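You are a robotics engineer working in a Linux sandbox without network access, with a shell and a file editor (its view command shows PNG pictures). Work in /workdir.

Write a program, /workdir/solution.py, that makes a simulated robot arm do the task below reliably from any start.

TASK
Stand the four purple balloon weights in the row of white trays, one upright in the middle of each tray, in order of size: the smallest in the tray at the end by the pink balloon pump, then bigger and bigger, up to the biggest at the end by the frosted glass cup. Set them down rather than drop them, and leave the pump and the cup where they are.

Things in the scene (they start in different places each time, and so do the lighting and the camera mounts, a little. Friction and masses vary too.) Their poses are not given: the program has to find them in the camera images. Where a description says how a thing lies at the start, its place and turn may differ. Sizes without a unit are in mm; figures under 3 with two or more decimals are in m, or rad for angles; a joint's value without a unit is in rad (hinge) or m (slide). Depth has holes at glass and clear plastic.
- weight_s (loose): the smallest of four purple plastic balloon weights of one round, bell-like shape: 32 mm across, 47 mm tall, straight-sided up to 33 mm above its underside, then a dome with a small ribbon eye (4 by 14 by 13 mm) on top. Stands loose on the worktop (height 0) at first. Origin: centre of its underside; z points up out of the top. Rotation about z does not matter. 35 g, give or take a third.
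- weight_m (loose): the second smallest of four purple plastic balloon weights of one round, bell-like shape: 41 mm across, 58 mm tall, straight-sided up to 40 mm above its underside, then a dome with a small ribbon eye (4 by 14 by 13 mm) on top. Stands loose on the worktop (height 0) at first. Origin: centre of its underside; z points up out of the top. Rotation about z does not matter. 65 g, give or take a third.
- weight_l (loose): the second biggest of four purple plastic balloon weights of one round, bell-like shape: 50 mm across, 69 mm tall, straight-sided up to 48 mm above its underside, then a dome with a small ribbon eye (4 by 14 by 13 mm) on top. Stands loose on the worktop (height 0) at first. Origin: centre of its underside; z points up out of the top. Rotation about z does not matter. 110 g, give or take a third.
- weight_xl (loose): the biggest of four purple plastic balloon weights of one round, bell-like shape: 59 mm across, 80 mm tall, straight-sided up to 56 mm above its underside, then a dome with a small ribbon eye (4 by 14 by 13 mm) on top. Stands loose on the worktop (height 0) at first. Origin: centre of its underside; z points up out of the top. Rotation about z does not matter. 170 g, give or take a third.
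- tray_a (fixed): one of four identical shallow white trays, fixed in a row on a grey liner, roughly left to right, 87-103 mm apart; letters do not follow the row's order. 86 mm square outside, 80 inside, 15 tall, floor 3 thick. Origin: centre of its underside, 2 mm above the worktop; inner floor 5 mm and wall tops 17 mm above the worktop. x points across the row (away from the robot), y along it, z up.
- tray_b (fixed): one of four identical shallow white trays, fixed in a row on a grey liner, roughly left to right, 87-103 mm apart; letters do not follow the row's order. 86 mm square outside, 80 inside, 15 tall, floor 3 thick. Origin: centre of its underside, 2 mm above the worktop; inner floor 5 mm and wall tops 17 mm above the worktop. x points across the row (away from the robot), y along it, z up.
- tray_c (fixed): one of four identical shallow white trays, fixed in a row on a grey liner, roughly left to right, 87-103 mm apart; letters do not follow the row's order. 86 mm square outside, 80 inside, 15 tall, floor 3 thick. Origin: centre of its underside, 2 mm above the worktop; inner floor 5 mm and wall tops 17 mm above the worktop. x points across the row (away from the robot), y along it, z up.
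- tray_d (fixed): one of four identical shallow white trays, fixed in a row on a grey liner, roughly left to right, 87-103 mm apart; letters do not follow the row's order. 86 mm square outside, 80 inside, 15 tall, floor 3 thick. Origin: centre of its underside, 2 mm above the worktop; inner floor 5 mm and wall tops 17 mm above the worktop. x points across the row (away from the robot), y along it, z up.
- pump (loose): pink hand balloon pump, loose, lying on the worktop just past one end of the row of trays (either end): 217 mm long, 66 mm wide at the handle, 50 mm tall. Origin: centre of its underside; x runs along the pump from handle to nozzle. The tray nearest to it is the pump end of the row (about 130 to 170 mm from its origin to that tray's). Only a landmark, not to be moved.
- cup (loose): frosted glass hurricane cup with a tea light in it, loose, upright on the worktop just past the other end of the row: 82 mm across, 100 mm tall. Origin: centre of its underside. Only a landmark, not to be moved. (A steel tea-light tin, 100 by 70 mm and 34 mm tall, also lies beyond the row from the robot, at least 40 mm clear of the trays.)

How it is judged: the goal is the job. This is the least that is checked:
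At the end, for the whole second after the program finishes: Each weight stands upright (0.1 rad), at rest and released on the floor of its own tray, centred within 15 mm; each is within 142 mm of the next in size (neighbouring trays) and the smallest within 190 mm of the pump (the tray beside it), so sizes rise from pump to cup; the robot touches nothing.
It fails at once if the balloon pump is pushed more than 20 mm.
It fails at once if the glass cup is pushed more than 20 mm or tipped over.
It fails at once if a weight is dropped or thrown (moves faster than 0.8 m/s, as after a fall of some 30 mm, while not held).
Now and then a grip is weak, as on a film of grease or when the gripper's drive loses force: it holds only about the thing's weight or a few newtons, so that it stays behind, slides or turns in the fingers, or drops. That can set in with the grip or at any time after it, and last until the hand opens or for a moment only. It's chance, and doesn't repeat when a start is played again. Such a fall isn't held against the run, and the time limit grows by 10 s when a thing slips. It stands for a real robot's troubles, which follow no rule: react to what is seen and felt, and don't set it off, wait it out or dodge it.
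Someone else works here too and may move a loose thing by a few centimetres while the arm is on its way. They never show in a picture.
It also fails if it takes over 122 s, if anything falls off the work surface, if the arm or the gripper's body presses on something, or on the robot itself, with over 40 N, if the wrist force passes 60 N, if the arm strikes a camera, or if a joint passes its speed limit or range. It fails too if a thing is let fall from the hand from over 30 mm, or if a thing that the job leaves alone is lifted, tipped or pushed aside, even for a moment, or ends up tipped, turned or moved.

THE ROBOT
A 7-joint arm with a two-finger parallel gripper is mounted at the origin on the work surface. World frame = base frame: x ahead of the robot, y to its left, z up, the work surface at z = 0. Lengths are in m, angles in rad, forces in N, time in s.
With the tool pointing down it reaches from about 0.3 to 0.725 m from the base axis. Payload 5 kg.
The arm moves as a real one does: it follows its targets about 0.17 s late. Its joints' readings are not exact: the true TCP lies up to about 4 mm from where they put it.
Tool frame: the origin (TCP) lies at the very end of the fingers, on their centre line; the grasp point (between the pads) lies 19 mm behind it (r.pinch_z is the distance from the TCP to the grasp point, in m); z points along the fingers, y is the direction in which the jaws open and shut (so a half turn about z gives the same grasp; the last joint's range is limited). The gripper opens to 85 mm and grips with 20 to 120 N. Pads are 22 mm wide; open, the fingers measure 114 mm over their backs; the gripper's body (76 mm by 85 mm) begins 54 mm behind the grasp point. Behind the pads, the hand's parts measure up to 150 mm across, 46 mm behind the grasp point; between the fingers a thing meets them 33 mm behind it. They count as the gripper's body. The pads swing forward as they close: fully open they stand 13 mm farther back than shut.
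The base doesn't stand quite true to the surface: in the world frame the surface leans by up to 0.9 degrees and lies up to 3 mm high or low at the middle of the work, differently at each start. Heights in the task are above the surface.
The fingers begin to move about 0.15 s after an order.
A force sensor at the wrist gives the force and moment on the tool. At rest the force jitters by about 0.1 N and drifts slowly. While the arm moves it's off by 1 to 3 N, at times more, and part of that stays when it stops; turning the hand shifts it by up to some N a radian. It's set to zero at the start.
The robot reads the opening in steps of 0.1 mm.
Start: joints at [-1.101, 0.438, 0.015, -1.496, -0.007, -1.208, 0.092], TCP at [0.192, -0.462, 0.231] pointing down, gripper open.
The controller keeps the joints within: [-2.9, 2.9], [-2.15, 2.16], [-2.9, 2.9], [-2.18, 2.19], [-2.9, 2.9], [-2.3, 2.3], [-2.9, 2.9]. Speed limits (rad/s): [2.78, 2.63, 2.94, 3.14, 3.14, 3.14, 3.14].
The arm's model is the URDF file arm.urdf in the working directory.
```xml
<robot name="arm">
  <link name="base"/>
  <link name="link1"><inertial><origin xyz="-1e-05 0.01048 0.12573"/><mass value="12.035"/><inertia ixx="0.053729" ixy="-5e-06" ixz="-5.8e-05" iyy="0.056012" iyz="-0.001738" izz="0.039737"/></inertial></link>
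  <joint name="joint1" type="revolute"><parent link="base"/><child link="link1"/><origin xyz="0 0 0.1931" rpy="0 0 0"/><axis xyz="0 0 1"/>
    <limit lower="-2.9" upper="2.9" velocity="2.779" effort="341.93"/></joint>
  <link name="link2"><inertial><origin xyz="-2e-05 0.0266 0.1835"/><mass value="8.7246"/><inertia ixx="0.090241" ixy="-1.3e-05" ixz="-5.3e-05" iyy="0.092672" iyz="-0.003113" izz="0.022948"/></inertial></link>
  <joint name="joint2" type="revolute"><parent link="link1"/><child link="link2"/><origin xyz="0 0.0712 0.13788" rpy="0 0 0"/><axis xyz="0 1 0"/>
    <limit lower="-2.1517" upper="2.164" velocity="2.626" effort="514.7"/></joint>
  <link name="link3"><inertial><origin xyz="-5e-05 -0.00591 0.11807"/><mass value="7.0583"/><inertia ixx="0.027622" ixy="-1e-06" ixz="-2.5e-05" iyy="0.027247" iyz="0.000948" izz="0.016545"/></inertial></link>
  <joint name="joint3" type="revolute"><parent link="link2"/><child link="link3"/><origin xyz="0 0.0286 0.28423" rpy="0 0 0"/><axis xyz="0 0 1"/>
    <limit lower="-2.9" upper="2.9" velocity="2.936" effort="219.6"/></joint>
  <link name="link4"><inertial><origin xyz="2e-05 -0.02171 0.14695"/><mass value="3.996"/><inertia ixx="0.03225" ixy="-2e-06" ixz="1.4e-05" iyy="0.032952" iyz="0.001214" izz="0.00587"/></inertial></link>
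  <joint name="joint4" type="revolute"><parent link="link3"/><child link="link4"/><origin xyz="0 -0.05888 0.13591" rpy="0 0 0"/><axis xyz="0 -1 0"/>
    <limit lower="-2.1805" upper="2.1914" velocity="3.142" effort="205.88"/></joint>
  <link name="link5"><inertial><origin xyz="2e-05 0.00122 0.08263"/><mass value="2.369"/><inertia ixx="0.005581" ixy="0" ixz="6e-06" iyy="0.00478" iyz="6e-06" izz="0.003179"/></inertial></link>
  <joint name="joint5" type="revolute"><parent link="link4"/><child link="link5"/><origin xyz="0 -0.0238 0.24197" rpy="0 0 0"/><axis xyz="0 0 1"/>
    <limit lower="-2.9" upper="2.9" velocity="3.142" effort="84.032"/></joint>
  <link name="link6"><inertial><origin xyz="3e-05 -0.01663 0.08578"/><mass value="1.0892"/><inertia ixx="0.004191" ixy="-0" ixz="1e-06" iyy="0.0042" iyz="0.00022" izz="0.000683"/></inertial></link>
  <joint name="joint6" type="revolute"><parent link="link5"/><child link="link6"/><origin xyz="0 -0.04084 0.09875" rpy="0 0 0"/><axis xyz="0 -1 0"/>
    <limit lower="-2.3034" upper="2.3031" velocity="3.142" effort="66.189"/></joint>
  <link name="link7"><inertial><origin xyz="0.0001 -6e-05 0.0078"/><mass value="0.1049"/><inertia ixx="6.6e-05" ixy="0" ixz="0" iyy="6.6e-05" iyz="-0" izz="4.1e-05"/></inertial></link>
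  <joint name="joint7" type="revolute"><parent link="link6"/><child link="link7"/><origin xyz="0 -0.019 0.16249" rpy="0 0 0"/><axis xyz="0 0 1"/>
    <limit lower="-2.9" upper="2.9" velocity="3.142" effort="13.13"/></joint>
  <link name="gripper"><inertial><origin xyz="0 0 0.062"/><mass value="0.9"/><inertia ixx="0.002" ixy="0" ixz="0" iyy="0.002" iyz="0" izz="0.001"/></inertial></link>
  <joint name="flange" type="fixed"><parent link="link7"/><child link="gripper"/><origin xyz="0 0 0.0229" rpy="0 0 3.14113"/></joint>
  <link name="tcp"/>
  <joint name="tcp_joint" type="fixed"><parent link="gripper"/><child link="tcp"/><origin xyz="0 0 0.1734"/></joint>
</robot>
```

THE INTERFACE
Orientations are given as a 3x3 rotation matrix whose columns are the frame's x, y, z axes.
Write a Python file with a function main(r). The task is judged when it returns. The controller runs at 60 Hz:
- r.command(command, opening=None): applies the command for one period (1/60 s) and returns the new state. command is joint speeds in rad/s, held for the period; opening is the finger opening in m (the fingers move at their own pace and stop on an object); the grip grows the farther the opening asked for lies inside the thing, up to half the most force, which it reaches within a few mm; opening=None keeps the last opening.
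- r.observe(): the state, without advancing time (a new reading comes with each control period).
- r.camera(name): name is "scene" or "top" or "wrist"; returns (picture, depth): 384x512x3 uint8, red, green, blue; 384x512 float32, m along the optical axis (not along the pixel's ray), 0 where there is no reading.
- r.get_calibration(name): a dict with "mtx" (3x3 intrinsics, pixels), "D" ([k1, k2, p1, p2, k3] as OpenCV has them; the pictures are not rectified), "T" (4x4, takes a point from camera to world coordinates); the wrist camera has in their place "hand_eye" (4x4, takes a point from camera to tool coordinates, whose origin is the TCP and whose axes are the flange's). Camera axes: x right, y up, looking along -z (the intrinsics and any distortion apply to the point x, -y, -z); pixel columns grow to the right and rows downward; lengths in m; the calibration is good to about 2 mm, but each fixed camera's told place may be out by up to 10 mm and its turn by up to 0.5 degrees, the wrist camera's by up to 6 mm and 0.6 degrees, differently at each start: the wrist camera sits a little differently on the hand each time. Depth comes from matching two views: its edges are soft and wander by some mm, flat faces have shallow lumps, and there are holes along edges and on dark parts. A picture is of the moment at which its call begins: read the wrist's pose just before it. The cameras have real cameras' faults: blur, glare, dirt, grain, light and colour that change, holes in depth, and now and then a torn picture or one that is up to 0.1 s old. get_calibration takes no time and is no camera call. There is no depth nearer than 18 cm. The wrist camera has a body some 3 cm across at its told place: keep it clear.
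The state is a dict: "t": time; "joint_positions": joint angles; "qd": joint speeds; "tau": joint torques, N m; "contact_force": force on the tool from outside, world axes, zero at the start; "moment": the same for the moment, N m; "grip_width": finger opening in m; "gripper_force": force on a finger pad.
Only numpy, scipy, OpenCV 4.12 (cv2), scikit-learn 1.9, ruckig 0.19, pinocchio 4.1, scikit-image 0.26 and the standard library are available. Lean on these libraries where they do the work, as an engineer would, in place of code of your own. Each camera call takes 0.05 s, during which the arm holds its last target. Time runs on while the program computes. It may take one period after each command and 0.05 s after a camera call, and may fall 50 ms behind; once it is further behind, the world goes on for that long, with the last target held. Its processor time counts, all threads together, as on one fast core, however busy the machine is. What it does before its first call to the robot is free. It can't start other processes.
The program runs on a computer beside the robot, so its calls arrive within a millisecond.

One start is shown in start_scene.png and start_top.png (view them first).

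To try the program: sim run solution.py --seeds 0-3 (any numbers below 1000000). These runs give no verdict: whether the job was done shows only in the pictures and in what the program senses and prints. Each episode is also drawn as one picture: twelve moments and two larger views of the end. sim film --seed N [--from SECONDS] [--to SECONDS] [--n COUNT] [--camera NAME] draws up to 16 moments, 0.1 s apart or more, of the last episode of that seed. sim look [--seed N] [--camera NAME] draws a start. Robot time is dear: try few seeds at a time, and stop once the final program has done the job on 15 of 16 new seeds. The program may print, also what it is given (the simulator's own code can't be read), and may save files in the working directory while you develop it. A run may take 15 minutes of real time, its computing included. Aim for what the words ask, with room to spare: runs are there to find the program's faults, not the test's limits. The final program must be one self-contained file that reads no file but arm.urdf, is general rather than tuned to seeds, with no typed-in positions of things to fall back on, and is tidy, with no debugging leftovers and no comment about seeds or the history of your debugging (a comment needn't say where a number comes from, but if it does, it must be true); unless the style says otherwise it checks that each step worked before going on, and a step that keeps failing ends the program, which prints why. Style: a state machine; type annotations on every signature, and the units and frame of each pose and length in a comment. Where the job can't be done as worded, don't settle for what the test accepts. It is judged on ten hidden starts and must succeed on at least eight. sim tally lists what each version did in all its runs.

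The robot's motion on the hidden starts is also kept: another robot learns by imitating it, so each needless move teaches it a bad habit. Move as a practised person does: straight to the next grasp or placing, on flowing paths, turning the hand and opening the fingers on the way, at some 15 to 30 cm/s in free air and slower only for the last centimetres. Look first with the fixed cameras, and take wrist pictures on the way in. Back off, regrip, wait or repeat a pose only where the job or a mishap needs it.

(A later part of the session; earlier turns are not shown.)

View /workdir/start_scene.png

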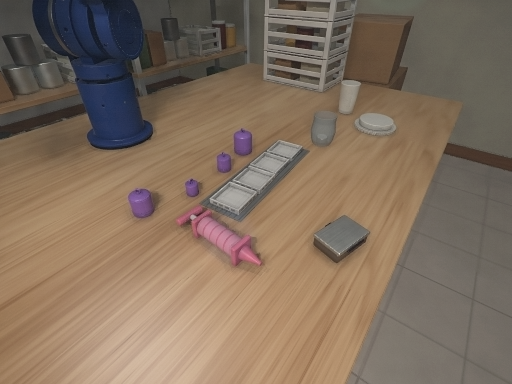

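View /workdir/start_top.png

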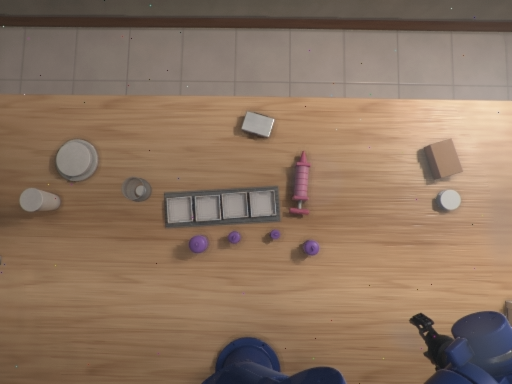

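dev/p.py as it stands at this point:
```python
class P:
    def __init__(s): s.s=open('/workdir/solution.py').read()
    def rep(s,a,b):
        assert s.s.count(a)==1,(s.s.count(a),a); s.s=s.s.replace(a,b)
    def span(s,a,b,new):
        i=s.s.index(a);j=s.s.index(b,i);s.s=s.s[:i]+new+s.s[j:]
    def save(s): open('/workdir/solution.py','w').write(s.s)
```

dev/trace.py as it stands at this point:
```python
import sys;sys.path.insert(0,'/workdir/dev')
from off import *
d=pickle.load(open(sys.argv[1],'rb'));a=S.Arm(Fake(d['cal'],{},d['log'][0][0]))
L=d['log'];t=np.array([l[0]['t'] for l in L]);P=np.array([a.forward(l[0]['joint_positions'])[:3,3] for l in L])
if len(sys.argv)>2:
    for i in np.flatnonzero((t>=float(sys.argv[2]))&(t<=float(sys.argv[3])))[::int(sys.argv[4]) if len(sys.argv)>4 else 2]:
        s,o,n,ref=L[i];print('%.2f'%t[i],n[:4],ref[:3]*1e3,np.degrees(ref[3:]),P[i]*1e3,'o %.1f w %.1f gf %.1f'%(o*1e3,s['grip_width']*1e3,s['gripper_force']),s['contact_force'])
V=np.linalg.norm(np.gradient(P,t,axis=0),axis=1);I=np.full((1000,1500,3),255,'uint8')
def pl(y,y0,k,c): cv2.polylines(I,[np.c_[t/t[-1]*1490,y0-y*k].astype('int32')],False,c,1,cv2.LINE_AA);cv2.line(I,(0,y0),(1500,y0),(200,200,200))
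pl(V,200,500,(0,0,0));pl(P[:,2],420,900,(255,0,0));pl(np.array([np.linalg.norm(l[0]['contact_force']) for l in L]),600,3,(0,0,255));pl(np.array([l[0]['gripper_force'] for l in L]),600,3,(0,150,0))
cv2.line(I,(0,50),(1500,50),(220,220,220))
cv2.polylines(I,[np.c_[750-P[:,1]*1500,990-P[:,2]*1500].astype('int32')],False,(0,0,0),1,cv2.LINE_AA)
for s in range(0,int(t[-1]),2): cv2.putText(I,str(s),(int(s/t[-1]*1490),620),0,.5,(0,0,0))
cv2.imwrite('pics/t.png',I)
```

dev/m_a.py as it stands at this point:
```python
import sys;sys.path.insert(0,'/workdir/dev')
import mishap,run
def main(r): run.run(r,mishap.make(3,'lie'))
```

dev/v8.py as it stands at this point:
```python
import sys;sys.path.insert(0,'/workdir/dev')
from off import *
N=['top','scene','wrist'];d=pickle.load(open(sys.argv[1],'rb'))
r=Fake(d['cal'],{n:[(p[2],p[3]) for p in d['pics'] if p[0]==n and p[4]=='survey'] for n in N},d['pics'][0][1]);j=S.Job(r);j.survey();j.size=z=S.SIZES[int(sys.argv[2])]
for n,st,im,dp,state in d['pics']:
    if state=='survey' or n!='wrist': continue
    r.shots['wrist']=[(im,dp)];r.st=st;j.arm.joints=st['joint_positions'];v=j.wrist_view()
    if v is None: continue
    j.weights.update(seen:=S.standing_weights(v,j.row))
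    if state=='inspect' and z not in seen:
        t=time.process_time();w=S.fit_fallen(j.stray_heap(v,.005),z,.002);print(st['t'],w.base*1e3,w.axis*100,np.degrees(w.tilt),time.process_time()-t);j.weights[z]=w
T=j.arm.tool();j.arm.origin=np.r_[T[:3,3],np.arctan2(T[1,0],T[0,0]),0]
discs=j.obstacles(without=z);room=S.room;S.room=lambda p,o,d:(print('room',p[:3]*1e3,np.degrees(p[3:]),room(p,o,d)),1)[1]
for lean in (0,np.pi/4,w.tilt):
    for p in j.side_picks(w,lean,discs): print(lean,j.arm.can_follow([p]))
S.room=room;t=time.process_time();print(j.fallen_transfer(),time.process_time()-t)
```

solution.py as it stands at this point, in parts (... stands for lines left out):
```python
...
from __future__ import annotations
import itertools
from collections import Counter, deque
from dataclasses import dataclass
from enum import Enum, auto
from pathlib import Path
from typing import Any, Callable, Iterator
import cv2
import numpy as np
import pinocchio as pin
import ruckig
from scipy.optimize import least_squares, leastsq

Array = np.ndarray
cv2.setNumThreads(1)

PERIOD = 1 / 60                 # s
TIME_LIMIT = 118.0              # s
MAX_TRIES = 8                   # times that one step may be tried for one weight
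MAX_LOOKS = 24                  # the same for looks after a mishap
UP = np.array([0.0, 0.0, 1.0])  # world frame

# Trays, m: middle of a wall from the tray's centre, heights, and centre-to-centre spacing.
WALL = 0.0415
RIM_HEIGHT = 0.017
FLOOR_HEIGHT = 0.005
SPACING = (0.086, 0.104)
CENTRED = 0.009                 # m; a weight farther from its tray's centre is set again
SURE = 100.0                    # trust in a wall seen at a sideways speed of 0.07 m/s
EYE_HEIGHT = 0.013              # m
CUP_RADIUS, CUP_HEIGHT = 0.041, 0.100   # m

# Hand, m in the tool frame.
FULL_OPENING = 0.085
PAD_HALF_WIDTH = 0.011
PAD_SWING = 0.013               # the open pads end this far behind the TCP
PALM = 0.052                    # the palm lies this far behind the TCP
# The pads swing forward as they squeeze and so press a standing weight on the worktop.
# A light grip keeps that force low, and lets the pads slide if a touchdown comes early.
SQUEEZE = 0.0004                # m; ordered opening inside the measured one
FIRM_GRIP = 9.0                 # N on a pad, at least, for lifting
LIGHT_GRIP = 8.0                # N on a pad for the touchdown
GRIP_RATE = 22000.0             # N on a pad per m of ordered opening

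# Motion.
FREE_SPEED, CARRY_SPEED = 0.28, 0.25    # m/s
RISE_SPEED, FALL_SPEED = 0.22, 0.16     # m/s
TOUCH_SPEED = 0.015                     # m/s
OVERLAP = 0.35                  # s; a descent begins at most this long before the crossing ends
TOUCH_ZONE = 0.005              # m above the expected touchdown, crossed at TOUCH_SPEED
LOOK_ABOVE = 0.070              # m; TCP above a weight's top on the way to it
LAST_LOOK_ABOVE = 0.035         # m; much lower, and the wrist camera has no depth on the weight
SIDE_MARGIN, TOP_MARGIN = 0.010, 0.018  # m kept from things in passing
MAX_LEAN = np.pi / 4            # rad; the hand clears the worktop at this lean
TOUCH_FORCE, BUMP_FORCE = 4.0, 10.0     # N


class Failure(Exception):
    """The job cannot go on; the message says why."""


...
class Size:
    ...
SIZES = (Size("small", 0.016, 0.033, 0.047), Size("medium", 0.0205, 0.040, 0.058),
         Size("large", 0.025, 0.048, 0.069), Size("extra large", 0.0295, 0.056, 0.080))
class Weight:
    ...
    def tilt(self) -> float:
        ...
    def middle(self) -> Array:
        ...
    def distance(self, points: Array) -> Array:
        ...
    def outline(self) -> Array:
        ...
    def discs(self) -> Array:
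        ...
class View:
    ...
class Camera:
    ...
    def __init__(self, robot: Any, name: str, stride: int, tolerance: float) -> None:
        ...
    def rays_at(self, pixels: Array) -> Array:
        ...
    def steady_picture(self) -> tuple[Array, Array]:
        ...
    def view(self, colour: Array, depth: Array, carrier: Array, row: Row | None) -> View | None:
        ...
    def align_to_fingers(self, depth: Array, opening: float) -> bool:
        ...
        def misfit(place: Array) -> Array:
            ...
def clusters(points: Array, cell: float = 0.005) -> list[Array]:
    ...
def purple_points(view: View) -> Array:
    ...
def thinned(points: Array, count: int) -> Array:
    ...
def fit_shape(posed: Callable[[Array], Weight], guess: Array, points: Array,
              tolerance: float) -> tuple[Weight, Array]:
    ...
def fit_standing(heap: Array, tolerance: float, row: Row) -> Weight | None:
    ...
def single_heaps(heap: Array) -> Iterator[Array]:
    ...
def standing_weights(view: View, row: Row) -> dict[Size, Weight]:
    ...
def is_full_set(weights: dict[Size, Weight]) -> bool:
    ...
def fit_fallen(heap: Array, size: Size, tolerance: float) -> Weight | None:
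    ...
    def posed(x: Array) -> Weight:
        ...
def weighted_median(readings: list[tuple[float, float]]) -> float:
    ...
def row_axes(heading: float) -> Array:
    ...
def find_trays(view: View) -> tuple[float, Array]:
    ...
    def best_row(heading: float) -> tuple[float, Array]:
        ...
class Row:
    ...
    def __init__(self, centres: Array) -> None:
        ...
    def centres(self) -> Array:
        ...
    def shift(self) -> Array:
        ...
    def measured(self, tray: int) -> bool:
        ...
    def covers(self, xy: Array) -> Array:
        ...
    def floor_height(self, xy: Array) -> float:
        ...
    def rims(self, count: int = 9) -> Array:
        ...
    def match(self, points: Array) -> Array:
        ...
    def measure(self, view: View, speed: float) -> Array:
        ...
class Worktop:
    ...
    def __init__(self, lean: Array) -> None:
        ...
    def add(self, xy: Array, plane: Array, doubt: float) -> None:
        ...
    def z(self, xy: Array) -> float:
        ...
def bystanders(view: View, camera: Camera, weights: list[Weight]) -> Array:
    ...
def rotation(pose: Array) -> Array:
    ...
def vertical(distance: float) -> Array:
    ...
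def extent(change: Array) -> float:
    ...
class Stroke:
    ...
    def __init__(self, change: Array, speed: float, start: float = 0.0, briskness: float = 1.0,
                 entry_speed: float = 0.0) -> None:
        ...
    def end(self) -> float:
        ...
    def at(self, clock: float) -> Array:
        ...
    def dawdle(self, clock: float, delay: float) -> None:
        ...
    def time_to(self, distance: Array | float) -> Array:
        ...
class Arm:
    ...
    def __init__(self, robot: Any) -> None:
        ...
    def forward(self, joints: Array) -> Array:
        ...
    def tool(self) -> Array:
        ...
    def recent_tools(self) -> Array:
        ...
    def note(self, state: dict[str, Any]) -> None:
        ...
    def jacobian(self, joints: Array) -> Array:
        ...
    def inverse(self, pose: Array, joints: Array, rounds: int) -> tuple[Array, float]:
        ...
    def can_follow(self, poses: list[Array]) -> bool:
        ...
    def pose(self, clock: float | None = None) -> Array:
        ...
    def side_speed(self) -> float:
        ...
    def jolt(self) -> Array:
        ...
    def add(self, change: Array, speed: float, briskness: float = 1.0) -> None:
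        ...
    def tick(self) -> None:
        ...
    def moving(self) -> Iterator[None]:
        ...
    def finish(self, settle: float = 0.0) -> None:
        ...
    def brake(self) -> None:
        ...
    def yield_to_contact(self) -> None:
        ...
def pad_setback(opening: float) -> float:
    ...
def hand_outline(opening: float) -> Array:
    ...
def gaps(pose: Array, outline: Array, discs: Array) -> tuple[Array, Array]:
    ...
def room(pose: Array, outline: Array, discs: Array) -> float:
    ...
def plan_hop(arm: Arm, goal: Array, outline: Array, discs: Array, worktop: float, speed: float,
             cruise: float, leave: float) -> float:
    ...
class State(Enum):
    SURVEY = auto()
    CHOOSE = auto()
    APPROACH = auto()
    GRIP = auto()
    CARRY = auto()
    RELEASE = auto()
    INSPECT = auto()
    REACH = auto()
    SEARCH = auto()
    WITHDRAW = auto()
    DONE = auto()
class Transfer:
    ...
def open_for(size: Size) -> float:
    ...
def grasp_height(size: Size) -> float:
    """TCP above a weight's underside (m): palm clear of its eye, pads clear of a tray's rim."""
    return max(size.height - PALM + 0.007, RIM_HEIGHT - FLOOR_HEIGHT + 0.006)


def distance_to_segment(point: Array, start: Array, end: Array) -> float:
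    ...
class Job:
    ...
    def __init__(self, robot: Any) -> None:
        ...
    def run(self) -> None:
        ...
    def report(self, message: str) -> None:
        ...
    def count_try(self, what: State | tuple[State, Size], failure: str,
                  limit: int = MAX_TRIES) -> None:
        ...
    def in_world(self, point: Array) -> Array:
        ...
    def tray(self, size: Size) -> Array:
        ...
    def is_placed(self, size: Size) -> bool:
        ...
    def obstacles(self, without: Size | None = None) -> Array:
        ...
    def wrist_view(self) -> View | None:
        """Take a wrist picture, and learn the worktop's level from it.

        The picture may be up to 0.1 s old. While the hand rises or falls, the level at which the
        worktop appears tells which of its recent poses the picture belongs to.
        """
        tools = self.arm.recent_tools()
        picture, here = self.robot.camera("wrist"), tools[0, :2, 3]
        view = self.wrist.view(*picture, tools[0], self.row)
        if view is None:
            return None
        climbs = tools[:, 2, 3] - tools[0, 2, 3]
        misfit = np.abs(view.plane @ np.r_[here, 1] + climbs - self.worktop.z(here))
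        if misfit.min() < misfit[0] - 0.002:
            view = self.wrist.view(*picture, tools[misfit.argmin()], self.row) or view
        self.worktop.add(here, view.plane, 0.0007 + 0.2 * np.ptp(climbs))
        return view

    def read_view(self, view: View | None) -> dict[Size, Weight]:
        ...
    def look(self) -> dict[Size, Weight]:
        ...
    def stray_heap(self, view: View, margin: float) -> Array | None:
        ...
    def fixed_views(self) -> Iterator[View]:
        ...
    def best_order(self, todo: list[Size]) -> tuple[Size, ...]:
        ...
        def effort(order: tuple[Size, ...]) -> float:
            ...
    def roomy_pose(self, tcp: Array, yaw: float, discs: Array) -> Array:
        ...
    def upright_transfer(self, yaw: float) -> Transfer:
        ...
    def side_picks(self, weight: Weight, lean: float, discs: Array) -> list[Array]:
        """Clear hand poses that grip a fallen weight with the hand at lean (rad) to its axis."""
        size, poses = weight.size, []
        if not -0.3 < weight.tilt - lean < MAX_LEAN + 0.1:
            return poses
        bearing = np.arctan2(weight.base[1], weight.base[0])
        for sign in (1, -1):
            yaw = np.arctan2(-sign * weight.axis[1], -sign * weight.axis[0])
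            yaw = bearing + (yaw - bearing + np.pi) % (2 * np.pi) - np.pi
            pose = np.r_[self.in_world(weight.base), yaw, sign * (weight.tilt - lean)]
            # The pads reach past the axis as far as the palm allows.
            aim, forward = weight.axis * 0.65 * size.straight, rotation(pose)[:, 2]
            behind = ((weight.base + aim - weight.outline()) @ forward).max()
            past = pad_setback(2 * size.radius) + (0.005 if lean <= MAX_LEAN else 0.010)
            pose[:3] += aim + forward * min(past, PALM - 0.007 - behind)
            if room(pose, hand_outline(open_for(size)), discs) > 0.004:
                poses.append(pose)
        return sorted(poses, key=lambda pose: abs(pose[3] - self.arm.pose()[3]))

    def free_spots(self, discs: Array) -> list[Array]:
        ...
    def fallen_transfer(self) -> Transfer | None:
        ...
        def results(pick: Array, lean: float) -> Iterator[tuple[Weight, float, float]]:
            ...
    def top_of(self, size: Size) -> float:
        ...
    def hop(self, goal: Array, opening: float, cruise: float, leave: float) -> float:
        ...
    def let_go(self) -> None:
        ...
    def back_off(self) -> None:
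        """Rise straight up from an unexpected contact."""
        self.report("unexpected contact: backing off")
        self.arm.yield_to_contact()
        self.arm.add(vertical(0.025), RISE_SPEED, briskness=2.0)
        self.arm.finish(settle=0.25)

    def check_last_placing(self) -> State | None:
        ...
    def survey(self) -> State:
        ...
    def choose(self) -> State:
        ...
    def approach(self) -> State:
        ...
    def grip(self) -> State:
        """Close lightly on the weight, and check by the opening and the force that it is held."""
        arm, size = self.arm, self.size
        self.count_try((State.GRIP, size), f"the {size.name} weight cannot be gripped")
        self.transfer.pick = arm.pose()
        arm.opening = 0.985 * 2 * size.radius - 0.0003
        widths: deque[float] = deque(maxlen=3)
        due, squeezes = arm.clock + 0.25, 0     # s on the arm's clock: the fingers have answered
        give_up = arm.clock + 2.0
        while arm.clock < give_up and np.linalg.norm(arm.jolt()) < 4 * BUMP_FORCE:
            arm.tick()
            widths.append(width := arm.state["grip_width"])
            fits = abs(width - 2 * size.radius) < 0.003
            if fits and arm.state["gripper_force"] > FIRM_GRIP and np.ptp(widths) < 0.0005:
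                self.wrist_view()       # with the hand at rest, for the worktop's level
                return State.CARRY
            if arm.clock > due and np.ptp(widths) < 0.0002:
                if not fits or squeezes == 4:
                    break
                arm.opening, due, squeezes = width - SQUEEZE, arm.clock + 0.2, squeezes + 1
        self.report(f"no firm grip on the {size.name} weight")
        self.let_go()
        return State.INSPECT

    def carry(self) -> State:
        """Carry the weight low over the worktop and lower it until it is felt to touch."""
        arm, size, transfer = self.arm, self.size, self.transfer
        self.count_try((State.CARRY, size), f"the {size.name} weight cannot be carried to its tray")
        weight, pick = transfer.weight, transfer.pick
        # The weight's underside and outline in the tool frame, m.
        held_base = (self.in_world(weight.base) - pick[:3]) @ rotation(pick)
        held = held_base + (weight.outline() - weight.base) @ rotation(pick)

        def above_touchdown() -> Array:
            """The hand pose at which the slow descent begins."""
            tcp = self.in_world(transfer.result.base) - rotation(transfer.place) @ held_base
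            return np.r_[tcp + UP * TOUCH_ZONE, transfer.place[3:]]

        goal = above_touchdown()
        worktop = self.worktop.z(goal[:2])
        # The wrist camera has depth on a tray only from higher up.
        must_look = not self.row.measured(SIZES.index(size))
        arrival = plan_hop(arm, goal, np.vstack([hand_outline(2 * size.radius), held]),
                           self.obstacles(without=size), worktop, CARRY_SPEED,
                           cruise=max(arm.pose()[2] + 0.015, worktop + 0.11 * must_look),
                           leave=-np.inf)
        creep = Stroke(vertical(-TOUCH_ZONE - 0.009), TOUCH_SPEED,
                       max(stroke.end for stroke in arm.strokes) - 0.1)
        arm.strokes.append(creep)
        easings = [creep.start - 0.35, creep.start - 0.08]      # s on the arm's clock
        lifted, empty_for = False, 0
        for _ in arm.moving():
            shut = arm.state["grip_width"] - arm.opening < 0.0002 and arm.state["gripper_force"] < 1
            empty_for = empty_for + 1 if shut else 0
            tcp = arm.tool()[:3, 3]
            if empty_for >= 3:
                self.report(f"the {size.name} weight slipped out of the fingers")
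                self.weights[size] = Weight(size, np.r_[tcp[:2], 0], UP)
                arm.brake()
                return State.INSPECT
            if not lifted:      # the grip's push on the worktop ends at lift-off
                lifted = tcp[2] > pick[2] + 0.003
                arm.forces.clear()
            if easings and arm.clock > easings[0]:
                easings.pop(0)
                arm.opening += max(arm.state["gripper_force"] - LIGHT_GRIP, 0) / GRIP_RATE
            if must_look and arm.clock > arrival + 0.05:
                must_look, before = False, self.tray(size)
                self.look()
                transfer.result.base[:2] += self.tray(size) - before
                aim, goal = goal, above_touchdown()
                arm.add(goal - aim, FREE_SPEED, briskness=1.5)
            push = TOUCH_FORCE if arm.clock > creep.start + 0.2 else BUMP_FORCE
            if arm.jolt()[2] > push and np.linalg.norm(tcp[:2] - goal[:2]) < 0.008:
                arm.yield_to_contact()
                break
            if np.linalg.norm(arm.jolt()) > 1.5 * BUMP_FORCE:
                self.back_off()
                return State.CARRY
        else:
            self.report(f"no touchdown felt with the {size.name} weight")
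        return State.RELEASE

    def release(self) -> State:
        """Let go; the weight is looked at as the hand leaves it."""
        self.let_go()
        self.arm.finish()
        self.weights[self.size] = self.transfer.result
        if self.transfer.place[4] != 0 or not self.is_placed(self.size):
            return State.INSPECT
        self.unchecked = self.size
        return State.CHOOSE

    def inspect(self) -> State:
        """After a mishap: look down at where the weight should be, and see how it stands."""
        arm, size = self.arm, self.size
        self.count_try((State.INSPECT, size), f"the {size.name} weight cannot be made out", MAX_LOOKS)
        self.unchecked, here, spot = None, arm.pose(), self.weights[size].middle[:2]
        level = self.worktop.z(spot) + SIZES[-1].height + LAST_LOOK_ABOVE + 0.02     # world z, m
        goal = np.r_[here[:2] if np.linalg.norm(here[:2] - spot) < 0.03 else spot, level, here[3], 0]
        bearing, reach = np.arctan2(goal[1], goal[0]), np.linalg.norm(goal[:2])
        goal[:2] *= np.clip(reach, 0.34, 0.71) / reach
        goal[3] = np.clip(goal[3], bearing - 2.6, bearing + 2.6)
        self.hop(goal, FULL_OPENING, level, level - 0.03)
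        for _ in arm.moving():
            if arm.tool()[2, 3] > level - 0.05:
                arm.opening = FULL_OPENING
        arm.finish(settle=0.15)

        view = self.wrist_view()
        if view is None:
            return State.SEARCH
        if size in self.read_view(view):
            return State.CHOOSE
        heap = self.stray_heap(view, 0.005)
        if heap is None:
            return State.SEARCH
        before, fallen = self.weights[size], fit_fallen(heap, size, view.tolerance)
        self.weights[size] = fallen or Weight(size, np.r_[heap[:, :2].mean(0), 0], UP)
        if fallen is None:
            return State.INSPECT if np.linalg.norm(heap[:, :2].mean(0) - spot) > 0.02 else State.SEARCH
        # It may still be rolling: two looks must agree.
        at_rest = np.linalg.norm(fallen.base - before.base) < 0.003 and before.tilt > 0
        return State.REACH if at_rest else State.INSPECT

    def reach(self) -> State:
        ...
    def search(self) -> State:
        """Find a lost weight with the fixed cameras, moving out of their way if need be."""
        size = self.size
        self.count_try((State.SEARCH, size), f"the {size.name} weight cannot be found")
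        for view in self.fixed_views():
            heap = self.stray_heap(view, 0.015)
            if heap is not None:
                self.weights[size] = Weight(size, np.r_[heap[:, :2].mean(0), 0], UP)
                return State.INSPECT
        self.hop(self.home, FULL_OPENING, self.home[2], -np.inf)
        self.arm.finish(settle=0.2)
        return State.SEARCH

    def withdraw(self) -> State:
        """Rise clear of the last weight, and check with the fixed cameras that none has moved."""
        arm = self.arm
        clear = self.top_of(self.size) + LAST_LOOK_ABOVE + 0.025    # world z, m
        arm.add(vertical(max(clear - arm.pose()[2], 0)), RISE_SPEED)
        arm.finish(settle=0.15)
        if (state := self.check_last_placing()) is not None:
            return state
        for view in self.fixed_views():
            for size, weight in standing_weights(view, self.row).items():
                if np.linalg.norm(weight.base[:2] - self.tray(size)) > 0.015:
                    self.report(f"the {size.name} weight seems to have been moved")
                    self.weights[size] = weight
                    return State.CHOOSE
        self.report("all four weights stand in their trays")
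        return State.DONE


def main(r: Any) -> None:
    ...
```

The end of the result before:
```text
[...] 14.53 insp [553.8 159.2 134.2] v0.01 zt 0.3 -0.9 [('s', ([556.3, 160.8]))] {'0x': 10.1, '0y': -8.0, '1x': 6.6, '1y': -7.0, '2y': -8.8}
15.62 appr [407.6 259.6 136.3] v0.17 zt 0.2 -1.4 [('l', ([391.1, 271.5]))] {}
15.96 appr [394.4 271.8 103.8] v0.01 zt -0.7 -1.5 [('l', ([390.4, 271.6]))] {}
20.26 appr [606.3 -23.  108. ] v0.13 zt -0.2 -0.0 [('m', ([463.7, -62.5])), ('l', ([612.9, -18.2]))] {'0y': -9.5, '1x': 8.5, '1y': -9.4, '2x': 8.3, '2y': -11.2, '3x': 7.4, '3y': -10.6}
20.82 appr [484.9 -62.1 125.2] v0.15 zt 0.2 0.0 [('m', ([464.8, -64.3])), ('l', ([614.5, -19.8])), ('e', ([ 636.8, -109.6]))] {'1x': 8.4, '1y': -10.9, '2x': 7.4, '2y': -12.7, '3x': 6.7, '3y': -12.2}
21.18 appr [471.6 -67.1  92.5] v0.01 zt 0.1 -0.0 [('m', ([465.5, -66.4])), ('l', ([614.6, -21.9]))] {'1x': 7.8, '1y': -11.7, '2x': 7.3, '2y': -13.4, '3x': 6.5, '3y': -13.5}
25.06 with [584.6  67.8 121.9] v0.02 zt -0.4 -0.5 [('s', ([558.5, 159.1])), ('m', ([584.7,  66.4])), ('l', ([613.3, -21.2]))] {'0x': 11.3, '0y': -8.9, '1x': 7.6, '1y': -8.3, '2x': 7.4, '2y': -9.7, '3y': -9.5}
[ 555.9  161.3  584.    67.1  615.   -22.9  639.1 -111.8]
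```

```bash
cd /workdir; cat > dev/patch10.py <<'E'
from p import P
p=P();rep=p.rep
rep("misfit[0] - 0.002:","misfit[0] - 0.003:")
rep('''        self.let_go()
        return State.INSPECT

    def carry''','''        self.let_go()
        return State.GRIP if fits and squeezes == 4 else State.INSPECT

    def carry''')
rep("due, squeezes = arm.clock + 0.25, 0     # s on the arm's clock: the fingers have answered\n        give_up = arm.clock + 2.0","due, give_up = arm.clock + 0.25, arm.clock + 2.0    # s on the arm's clock\n        fits, squeezes = False, 0")
p.save()
E
python3 dev/patch10.py
cat > dev/m_f.py <<'E'
import sys;sys.path.insert(0,'/workdir');sys.path.insert(0,'/workdir/dev')
import numpy as np, solution as S, run
from solution import State,Weight,UP
class J(S.Job):
    n=0;hide=False
    def grip(s):
        k=len(s.worktop.samples);pr=s.worktop.z(s.arm.pose()[:2]);st=super().grip();print('   grip level prior %.1f seen'%(pr*1e3),(s.worktop.samples[k:,2]*1e3).round(1));return st
    def carry(s):
        s.n+=1;a=s.arm;tick=S.Arm.tick;z0=a.tool()[2,3]
        if s.n==1: a.opening=a.state['grip_width']+.0003;s.report('stage: stays behind')
        if s.n==3:
            s.report('stage: drop')
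            def t():
                if a.tool()[2,3]>z0+.0015 and a.tick is t: a.opening+=.003;del a.tick
                tick(a)
            a.tick=t
        if s.n==5: s.transfer.result.base[2]-=.015;s.report('stage: early touch')
        st=super().carry()
        if s.n==5: s.transfer.result.base[2]+=.015
        return st
    def withdraw(s):
        if not s.hide:
            s.hide=True;s.report('stage: off centre, unknown');s.size=z=S.SIZES[0];s.unchecked=None;s.weights[z].base[0]+=.012;ip=s.is_placed;s.is_placed=lambda z:False
            s.approach();s.grip();s.transfer.result.base[:2]+=s.row.axes[0]*.019;S.Job.carry(s);s.let_go();s.arm.finish();del s.is_placed
            s.weights[z]=Weight(z,np.r_[s.tray(z),.005],UP)
        return super().withdraw()
def main(r): run.run(r,J)
E
cat > dev/m_g.py <<'E'
import sys;sys.path.insert(0,'/workdir');sys.path.insert(0,'/workdir/dev')
import numpy as np, solution as S, run
from solution import State,Weight,UP
class J(S.Job):
    def survey(s):
        st=super().survey();s.size=z=S.SIZES[1];s.weights[z]=Weight(z,np.array([.4,-.5*np.sign(s.weights[z].base[1]),0]),UP);s.weights[S.SIZES[3]].base[:2]+=[.035,.035];return State.APPROACH
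def main(r): run.run(r,J)
E
sim run dev/m_f.py --seeds 30-31; sim run dev/m_g.py --seeds 32
```

```text
seed 30: ran (34.3 s, 0.2 s of it while the program computed)
  peaks (forces smoothed over 0.04 s; joint_speed as a share of its limit): {'wrist_N': 20.73, 'joint_speed': 0.32}
  printed:
    /workdir/data/run_994955010.pkl
       grip level prior 0.7 seen [0.4]
      3.5 s  stage: stays behind
      6.5 s  no touchdown felt with the medium weight
      7.5 s  the medium weight stands 3.4 mm from its tray's centre
       grip level prior -1.4 seen [-1.6]
     12.1 s  the small weight stands 3.1 mm from its tray's centre
       grip level prior -3.3 seen [-2.4]
     14.0 s  stage: drop
     14.6 s  the extra large weight slipped out of the fingers
       grip level prior -2.3 seen [-1.9]
     20.7 s  the extra large weight stands 2.2 mm from its tray's centre
       grip level prior 0.2 seen [-0.1]
     22.5 s  stage: early touch
     24.0 s  stage: off centre, unknown
       grip level prior 0.2 seen [0.3]
     28.9 s  the small weight seems to have been moved
       grip level prior 0.4 seen [0.7]
     32.8 s  the small weight stands 2.3 mm from its tray's centre
     32.8 s  all four weights stand in their trays
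    surv@0.0 choo@0.0 appr@0.0 grip@3.1 carr@3.5 rele@6.5 choo@6.7 appr@6.7 grip@8.8 carr@9.4 rele@11.2 choo@11.4 appr@11.4 grip@13.6 carr@14.0 insp@14.8 choo@15.7 appr@15.7 grip@16.7 carr@17.1 rele@19.7 choo@19.9 appr@19.9 grip@22.1 carr@22.5 rele@23.8 choo@24.0 with@24.0 appr@24.0 grip@26.0 choo@28.9 appr@28.9 grip@29.9 carr@30.4 rele@31.6 choo@31.8 with@31.8
seed 31: ran (33.58 s, 0.05 s of it while the program computed)
  peaks (forces smoothed over 0.04 s; joint_speed as a share of its limit): {'wrist_N': 25.97, 'joint_speed': 0.33}; upsets: ['weight_s was moved 18 mm at 1.9 s']
  printed:
    /workdir/data/run_993227287.pkl
       grip level prior 0.1 seen [1.]
      3.8 s  stage: stays behind
      6.4 s  the small weight stands 1.8 mm from its tray's centre
       grip level prior 0.5 seen [0.6]
     11.3 s  the large weight stands 2.2 mm from its tray's centre
       grip level prior 1.4 seen [1.6]
     13.3 s  stage: drop
     13.9 s  the extra large weight slipped out of the fingers
       grip level prior 2.6 seen [2.9]
     19.4 s  the extra large weight stands 1.6 mm from its tray's centre
       grip level prior 0.5 seen [0.3]
     21.6 s  stage: early touch
     24.0 s  stage: off centre, unknown
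       grip level prior 3.0 seen [3.8]
     28.4 s  the small weight seems to have been moved
       grip level prior 3.7 seen [4.1]
     32.1 s  the small weight stands 2.1 mm from its tray's centre
     32.1 s  all four weights stand in their trays
    surv@0.0 choo@0.0 appr@0.0 grip@3.4 carr@3.8 rele@5.6 choo@5.8 appr@5.8 grip@8.2 carr@8.6 rele@10.4 choo@10.6 appr@10.6 grip@12.9 carr@13.3 insp@14.1 choo@15.0 appr@15.0 grip@16.2 carr@16.6 rele@18.5 choo@18.6 appr@18.6 grip@21.2 carr@21.6 rele@23.8 choo@24.0 with@24.0 appr@24.0 grip@25.7 choo@28.4 appr@28.4 grip@29.4 carr@29.8 rele@31.0 choo@31.2 with@31.2
seed 30 drawn, picture: /workdir/pics/film_38_30.png
seed 31 drawn, picture: /workdir/pics/film_38_31.png
2 run
seed 32: ran (29.43 s, 0.08 s of it while the program computed)
  peaks (forces smoothed over 0.04 s; joint_speed as a share of its limit): {'wrist_N': 20.89, 'joint_speed': 0.31}
  printed:
    /workdir/data/run_1086362739.pkl
     12.7 s  the small weight stands 2.0 mm from its tray's centre
     18.0 s  the extra large weight stands 3.1 mm from its tray's centre
     23.1 s  the medium weight stands 2.8 mm from its tray's centre
     28.0 s  the large weight stands 4.6 mm from its tray's centre
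     28.0 s  all four weights stand in their trays
    surv@0.0 appr@0.0 insp@2.3 sear@3.2 insp@3.2 insp@5.0 insp@6.1 choo@7.5 appr@7.5 grip@9.1 carr@9.6 rele@11.8 choo@12.0 appr@12.0 grip@14.0 carr@14.4 rele@17.1 choo@17.3 appr@17.3 grip@19.5 carr@19.9 rele@22.2 choo@22.4 appr@22.4 grip@24.5 carr@24.9 rele@26.8 choo@27.0 with@27.0
seed 32 drawn, picture: /workdir/pics/film_39_32.png
1 run
```

```bash
cd /workdir; cat > dev/patch11.py <<'E'
from p import P
p=P();rep=p.rep
rep("PALM - 0.007 - behind","PALM - PALM_GAP - behind");rep("PALM + 0.007,","PALM + PALM_GAP,")
rep("# The pads swing forward as","PALM_GAP = 0.009                # kept between the palm and a held weight\n# The pads swing forward as")
rep("vertical(-TOUCH_ZONE - 0.009)","vertical(-2 * TOUCH_ZONE)")
rep("# m above the expected touchdown, crossed at TOUCH_SPEED","# m either side of the expected touchdown, crossed at TOUCH_SPEED")
rep("= 4.0, 10.0 ","= 2.5, 10.0 ")
rep('''        lifted, empty_for = False, 0
''','''        arm.strokes.append(Stroke(np.zeros(5), TOUCH_SPEED, creep.end + LAG))   # feel until it stops
        lifted, empty_for = False, 0
''')
rep("TIME_LIMIT = 118","LAG = 0.2                       # s that the arm needs to catch up with its target\nTIME_LIMIT = 118")
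p.s=p.s.replace("settle=0.15","settle=LAG").replace("settle=0.2)","settle=LAG)").replace("settle=0.25","settle=LAG")
rep("creep.start + 0.2 else","creep.start + LAG else")
p.save()
E
python3 dev/patch11.py
cat > dev/m_h.py <<'E'
import sys;sys.path.insert(0,'/workdir');sys.path.insert(0,'/workdir/dev')
import numpy as np, solution as S, run
from solution import State,Weight,UP
S.TOP_MARGIN=.007
class J(S.Job):
    done=set()
    def carry(s):
        a=s.arm;tick=S.Arm.tick;z0=a.tool()[2,3];z=s.size
        if z not in s.done:
            s.done.add(z);D=[.13,.10,.115,.145][len(s.done)-1]
            def t():
                p=a.tool()[:3,3]
                if .012<p[2]-z0 and max(a.pose(a.clock+k)[2] for k in(-.1,0,.1))<z0+.0275 and np.linalg.norm(p[:2]-s.tray(z))<D: a.opening+=.003;del a.tick;s.report('stage: drop')
                tick(a)
            a.tick=t
        st=super().carry()
        if st is State.RELEASE: print('   touch error %.1f'%(1e3*(a.tool()[2,3]-s.transfer.place[2])))
        a.__dict__.pop('tick',None);return st
def main(r): run.run(r,J)
E
sim run dev/m_h.py --seeds 33-36
```

```text
seed 33: stopped at 5.06 s: the force at the wrist passed 60 N (5.06 s, 0.27 s of it while the program computed)
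  peaks (forces smoothed over 0.04 s; joint_speed as a share of its limit): {'wrist_N': 65.44, 'joint_speed': 0.41}
  printed:
    /workdir/data/run_1197840071.pkl
      4.7 s  stage: drop
      4.9 s  the extra large weight slipped out of the fingers
    surv@0.0 choo@0.0 appr@0.0 grip@3.4 carr@3.8
seed 34: ran (7.93 s, 0.23 s of it while the program computed)
  peaks (forces smoothed over 0.04 s; joint_speed as a share of its limit): {'wrist_N': 7.07, 'joint_speed': 0.28}
  printed:
    /workdir/data/run_1199298044.pkl
      4.3 s  stage: drop
      4.5 s  the small weight slipped out of the fingers
      6.6 s  the small weight is 91 degrees from upright
    STOPPED the small weight has fallen where the hand cannot grip it
    surv@0.0 choo@0.0 appr@0.0 grip@3.4 carr@3.8 insp@4.7 insp@5.8 reac@6.6
seed 35: ran (23.12 s, 0.18 s of it while the program computed)
  peaks (forces smoothed over 0.04 s; joint_speed as a share of its limit): {'wrist_N': 19.4, 'joint_speed': 0.31}; upsets: ['weight_s was moved 22 mm at 1.8 s']
  printed:
    /workdir/data/run_1199867570.pkl
      5.6 s  stage: drop
      5.8 s  the extra large weight slipped out of the fingers
      9.8 s  stage: drop
     10.0 s  the large weight slipped out of the fingers
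     15.4 s  stage: drop
     15.6 s  the medium weight slipped out of the fingers
     19.4 s  stage: drop
     19.6 s  the small weight slipped out of the fingers
     21.8 s  the small weight is 90 degrees from upright
    STOPPED the small weight has fallen where the hand cannot grip it
    surv@0.0 choo@0.0 appr@0.0 grip@2.9 carr@3.3 insp@6.0 choo@6.9 appr@6.9 grip@8.8 carr@9.2 insp@10.2 choo@11.3 appr@11.3 grip@13.2 carr@13.6 insp@15.7 choo@16.8 appr@16.8 grip@18.3 carr@18.9 insp@19.8 insp@20.9 reac@21.8
seed 36: stopped at 49.02 s: the force at the wrist passed 60 N (49.02 s, 0.19 s of it while the program computed)
  peaks (forces smoothed over 0.04 s; joint_speed as a share of its limit): {'wrist_N': 62.6, 'joint_speed': 0.55}
  printed:
    /workdir/data/run_1200270118.pkl
      4.2 s  stage: drop
      4.4 s  the small weight slipped out of the fingers
      6.1 s  the small weight is 46 degrees from upright
       touch error 3.4
       touch error 0.6
     16.1 s  the small weight stands 5.7 mm from its tray's centre
     18.6 s  stage: drop
     18.8 s  the medium weight slipped out of the fingers
     21.0 s  the medium weight is 90 degrees from upright
       touch error 1.5
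     26.1 s  the medium weight is 91 degrees from upright
       touch error 1.7
     30.0 s  the medium weight is 90 degrees from upright
       touch error 1.7
     33.8 s  the medium weight is 90 degrees from upright
       touch error 0.1
     44.5 s  stage: drop
     44.7 s  the large weight slipped out of the fingers
     48.6 s  stage: drop
     48.8 s  the extra large weight slipped out of the fingers
    surv@0.0 choo@0.0 appr@0.0 grip@3.1 carr@3.7 insp@4.6 insp@5.7 reac@6.1 grip@8.0 carr@8.4 rele@10.4 insp@10.6 choo@12.1 appr@12.1 grip@13.2 carr@13.7 rele@15.3 choo@15.4 appr@15.4 grip@17.6 carr@17.9 insp@19.0 insp@20.1 reac@21.0 grip@22.1 carr@22.5 rele@24.7 insp@24.9 reac@26.1 grip@27.1 carr@27.5 rele@28.6 insp@28.8 reac@30.0 grip@31.0 carr@31.4 rele@32.5 insp@32.7 reac@33.8 grip@35.6 carr@36.0 rele@39.5 insp@39.7 choo@41.6 appr@41.6 grip@43.5 carr@43.9 insp@44.9 choo@46.0 appr@46.0 grip@47.7 carr@48.1
seed 33 drawn, picture: /workdir/pics/film_43_33.png
seed 34 drawn, picture: /workdir/pics/film_43_34.png
seed 35 drawn, picture: /workdir/pics/film_43_35.png
seed 36 drawn, picture: /workdir/pics/film_43_36.png
4 run
```

```bash
cd /workdir; export OMP_NUM_THREADS=1; python3 dev/trace.py data/run_1197840071.pkl 4.6 5.2 2; sim film --seed 33 --from 4.6 --to 5.05 --n 5 --camera wrist; sed -i "s/r.st=st;j.arm.joints/r.st=st;j.arm.history.clear();j.arm.joints/; s/j.weights.update(seen:=S.standing_weights(v,j.row))/seen=j.read_view(v)/; s/;print(st\['t'\],w.base/;\n        if w is None: continue\n        print(st['t'],w.base/; s/^for n,st,im,dp,state in d\['pics'\]:/for n,st,im,dp,state in [p for p in d['pics'] if p[1]['t']<float(sys.argv[3])]:/" dev/v8.py; python3 dev/v8.py data/run_1199298044.pkl 0 99; python3 dev/v8.py data/run_1199867570.pkl 0 99;  python3 dev/v8.py data/run_1200270118.pkl 1 26.5; python3 dev/v8.py data/run_1200270118.pkl 1 34.5
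```

View /workdir/pics/film_43_34.png

View /workdir/pics/film_43_35.png

```text
4.60 carr [ 584.9 -123.9   62.3] [-67.4   0. ] [ 544.9 -125.3   64.2] o 57.8 w 58.1 gf 14.7 [-0.9  0.7 -0.2]
4.63 carr [ 593.2 -123.8   62.3] [-67.4   0. ] [ 553.  -125.1   63.9] o 57.8 w 58.1 gf 14.7 [-0.8  0.5 -0.1]
4.67 carr [ 601.5 -123.6   62.3] [-67.4   0. ] [ 561.1 -124.9   63.8] o 57.8 w 58.1 gf 14.7 [ 0.4  0.1 -0.8]
4.70 carr [ 609.9 -123.5   62.3] [-67.4   0. ] [ 569.4 -124.8   63.7] o 60.8 w 58.1 gf 14.7 [ 0.3  1.2 -1.9]
4.73 carr [ 618.2 -123.3   62.3] [-67.4   0. ] [ 577.7 -124.6   63.7] o 60.8 w 58.1 gf 14.7 [-0.8  0.7 -2.8]
4.77 carr [ 626.5 -123.2   62.3] [-67.4   0. ] [ 586.1 -124.4   63.7] o 60.8 w 58.1 gf 14.7 [-0.8  0.5 -1.9]
4.80 carr [ 634.9 -123.    62.3] [-67.4   0. ] [ 594.5 -124.3   63.8] o 60.8 w 58.1 gf 14.7 [-0.6  0.9 -1.2]
4.83 carr [ 643.2 -122.8   62.3] [-67.4   0. ] [ 602.9 -124.1   64. ] o 60.8 w 58.1 gf 14.7 [ 0.1  1.1 -0.9]
4.87 carr [ 651.5 -122.7   62.3] [-67.4   0. ] [ 611.3 -124.    64.1] o 60.8 w 60.3 gf 0.0 [0.2 0.5 0.6]
4.90 carr [ 659.6 -122.5   62.3] [-67.4   0. ] [ 619.8 -123.8   64.3] o 60.8 w 60.8 gf 0.0 [-1.   0.9 -0. ]
4.93 carr [ 667.3 -122.4   62.3] [-67.4   0. ] [ 628.2 -123.7   64.4] o 60.8 w 60.8 gf 0.0 [-0.2  0.3 -0.1]
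4.97 carr [ 673.4 -122.3   62.3] [-67.4   0. ] [ 636.7 -123.5   64.6] o 60.8 w 60.8 gf 0.0 [-0.8  0.5 -0.3]
5.00 carr [ 677.4 -122.2   62.3] [-67.4   0. ] [ 644.8 -123.4   64.8] o 60.8 w 60.8 gf 2.9 [-1.5 -0.3  6.9]
5.03 carr [ 679.3 -122.2   62.3] [-67.4   0. ] [ 651.  -124.    65.4] o 60.8 w 60.9 gf 36.8 [-35.4 -10.5  71.5]
picture: /workdir/pics/part_0_33.png
5.75 [ 549.6 -112.7   21. ] [ 99.5 -10.   -0.1] 90.07454577180152 0.12357168299999977
6.5833 [ 548.3 -112.2   21.2] [99.5 -9.9 -1.4] 90.79574341708246 0.13180916399999987
room [ 565.4 -113.9   16.5] [-185.7   45.8] 0.0019363220972408472
room [ 565.4 -113.9   16.5] [ -5.7 -45.8] 0.0019363220972408472
0.7853981633974483 False
0.7853981633974483 False
room [ 569.6 -114.3    9.7] [-185.7    0. ] 0.0001894018582885514
room [ 569.6 -114.3    9.7] [-5.7 -0. ] 0.00018940185828854707
1.584684669424056 True
1.584684669424056 False
None 0.008410647000000271
20.125 [535.7 -58.8  20.3] [-99.6   9.1   0.3] 89.8005902767796 0.09324024700000022
20.9917 [535.8 -58.9  20.5] [-99.6   8.7  -0.4] 90.22222395977721 0.08969839299999993
26.0583 [499.7 -58.1  20.8] [ 8.  99.7 -1.1] 90.64225219178685 0.08482724399999997
room [501.4 -37.   21.2] [-94.6  45.6] 0.001947141333484021
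room [501.4 -37.   21.2] [ 85.4 -45.6] 0.0019471413334839968
0.7853981633974483 True
0.7853981633974483 True
room [501.8 -32.2  14.1] [-94.6   0. ] 0.015
room [501.8 -32.2  14.1] [85.4 -0. ] 0.015
1.5820057421697271 True
1.5820057421697271 True
Transfer(pick=array([ 0.5, -0. ,  0. , -1.7,  0. ]), place=array([ 0.5, -0. ,  0. , -1.7, -0. ]), weight=Weight(size=Size(name='medium', radius=0.0205, straight=0.04, height=0.058), base=array([ 0.5, -0.1,  0. ]), axis=array([ 0.1,  1. , -0. ])), result=Weight(size=Size(name='medium', radius=0.0205, straight=0.04, height=0.058), base=array([ 0.5, -0.1,  0. ]), axis=array([ 0.1,  1. , -0. ]))) 0.015433186000000099
20.125 [535.7 -58.8  20.3] [-99.6   9.1   0.3] 89.8005902767796 0.12266160599999987
20.9917 [535.8 -58.9  20.5] [-99.6   8.7  -0.4] 90.22222395977721 0.11254711999999989
26.0583 [499.7 -58.1  20.8] [ 8.  99.7 -1.1] 90.64225219178685 0.10784879999999974
29.9583 [500.3 -59.7  20.6] [ 7.4 99.7 -0.7] 90.38052402200817 0.10445180399999998
33.8417 [499.  -59.9  20.5] [ 7.9 99.7 -0.3] 90.16775587620856 0.10702053199999995
room [500.7 -38.8  21.1] [-94.5  45.2] 0.00417996603494308
room [500.7 -38.8  21.1] [ 85.5 -45.2] 0.00417996603494309
0.7853981633974483 True
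0.7853981633974483 True
room [501.  -34.   14.1] [-94.5   0. ] 0.015
room [501.  -34.   14.1] [85.5 -0. ] 0.015
1.573724219174304 True
1.573724219174304 True
Transfer(pick=array([ 0.5, -0. ,  0. , -1.6,  0.8]), place=array([ 0.6, -0. ,  0. , -1.6, -0.8]), weight=Weight(size=Size(name='medium', radius=0.0205, straight=0.04, height=0.058), base=array([ 0.5, -0.1,  0. ]), axis=array([ 0.1,  1. , -0. ])), result=Weight(size=Size(name='medium', radius=0.0205, straight=0.04, height=0.058), base=array([ 0.6, -0.1,  0. ]), axis=array([0., 0., 1.]))) 0.026709505999999994
Traceback (most recent call last):
  File "/workdir/dev/v8.py", line 11, in <module>
    t=time.process_time();w=S.fit_fallen(j.stray_heap(v,.005),z,.002);
                            ~~~~~~~~~~~~^^^^^^^^^^^^^^^^^^^^^^^^^^^^^
  File "/workdir/solution.py", line 328, in fit_fallen
    points = thinned(heap, 300)
  File "/workdir/solution.py", line 264, in thinned
    return points[np.linspace(0, len(points) - 1, min(count, len(points))).astype(int)]
                                 ~~~^^^^^^^^
TypeError: object of type 'NoneType' has no len()
```

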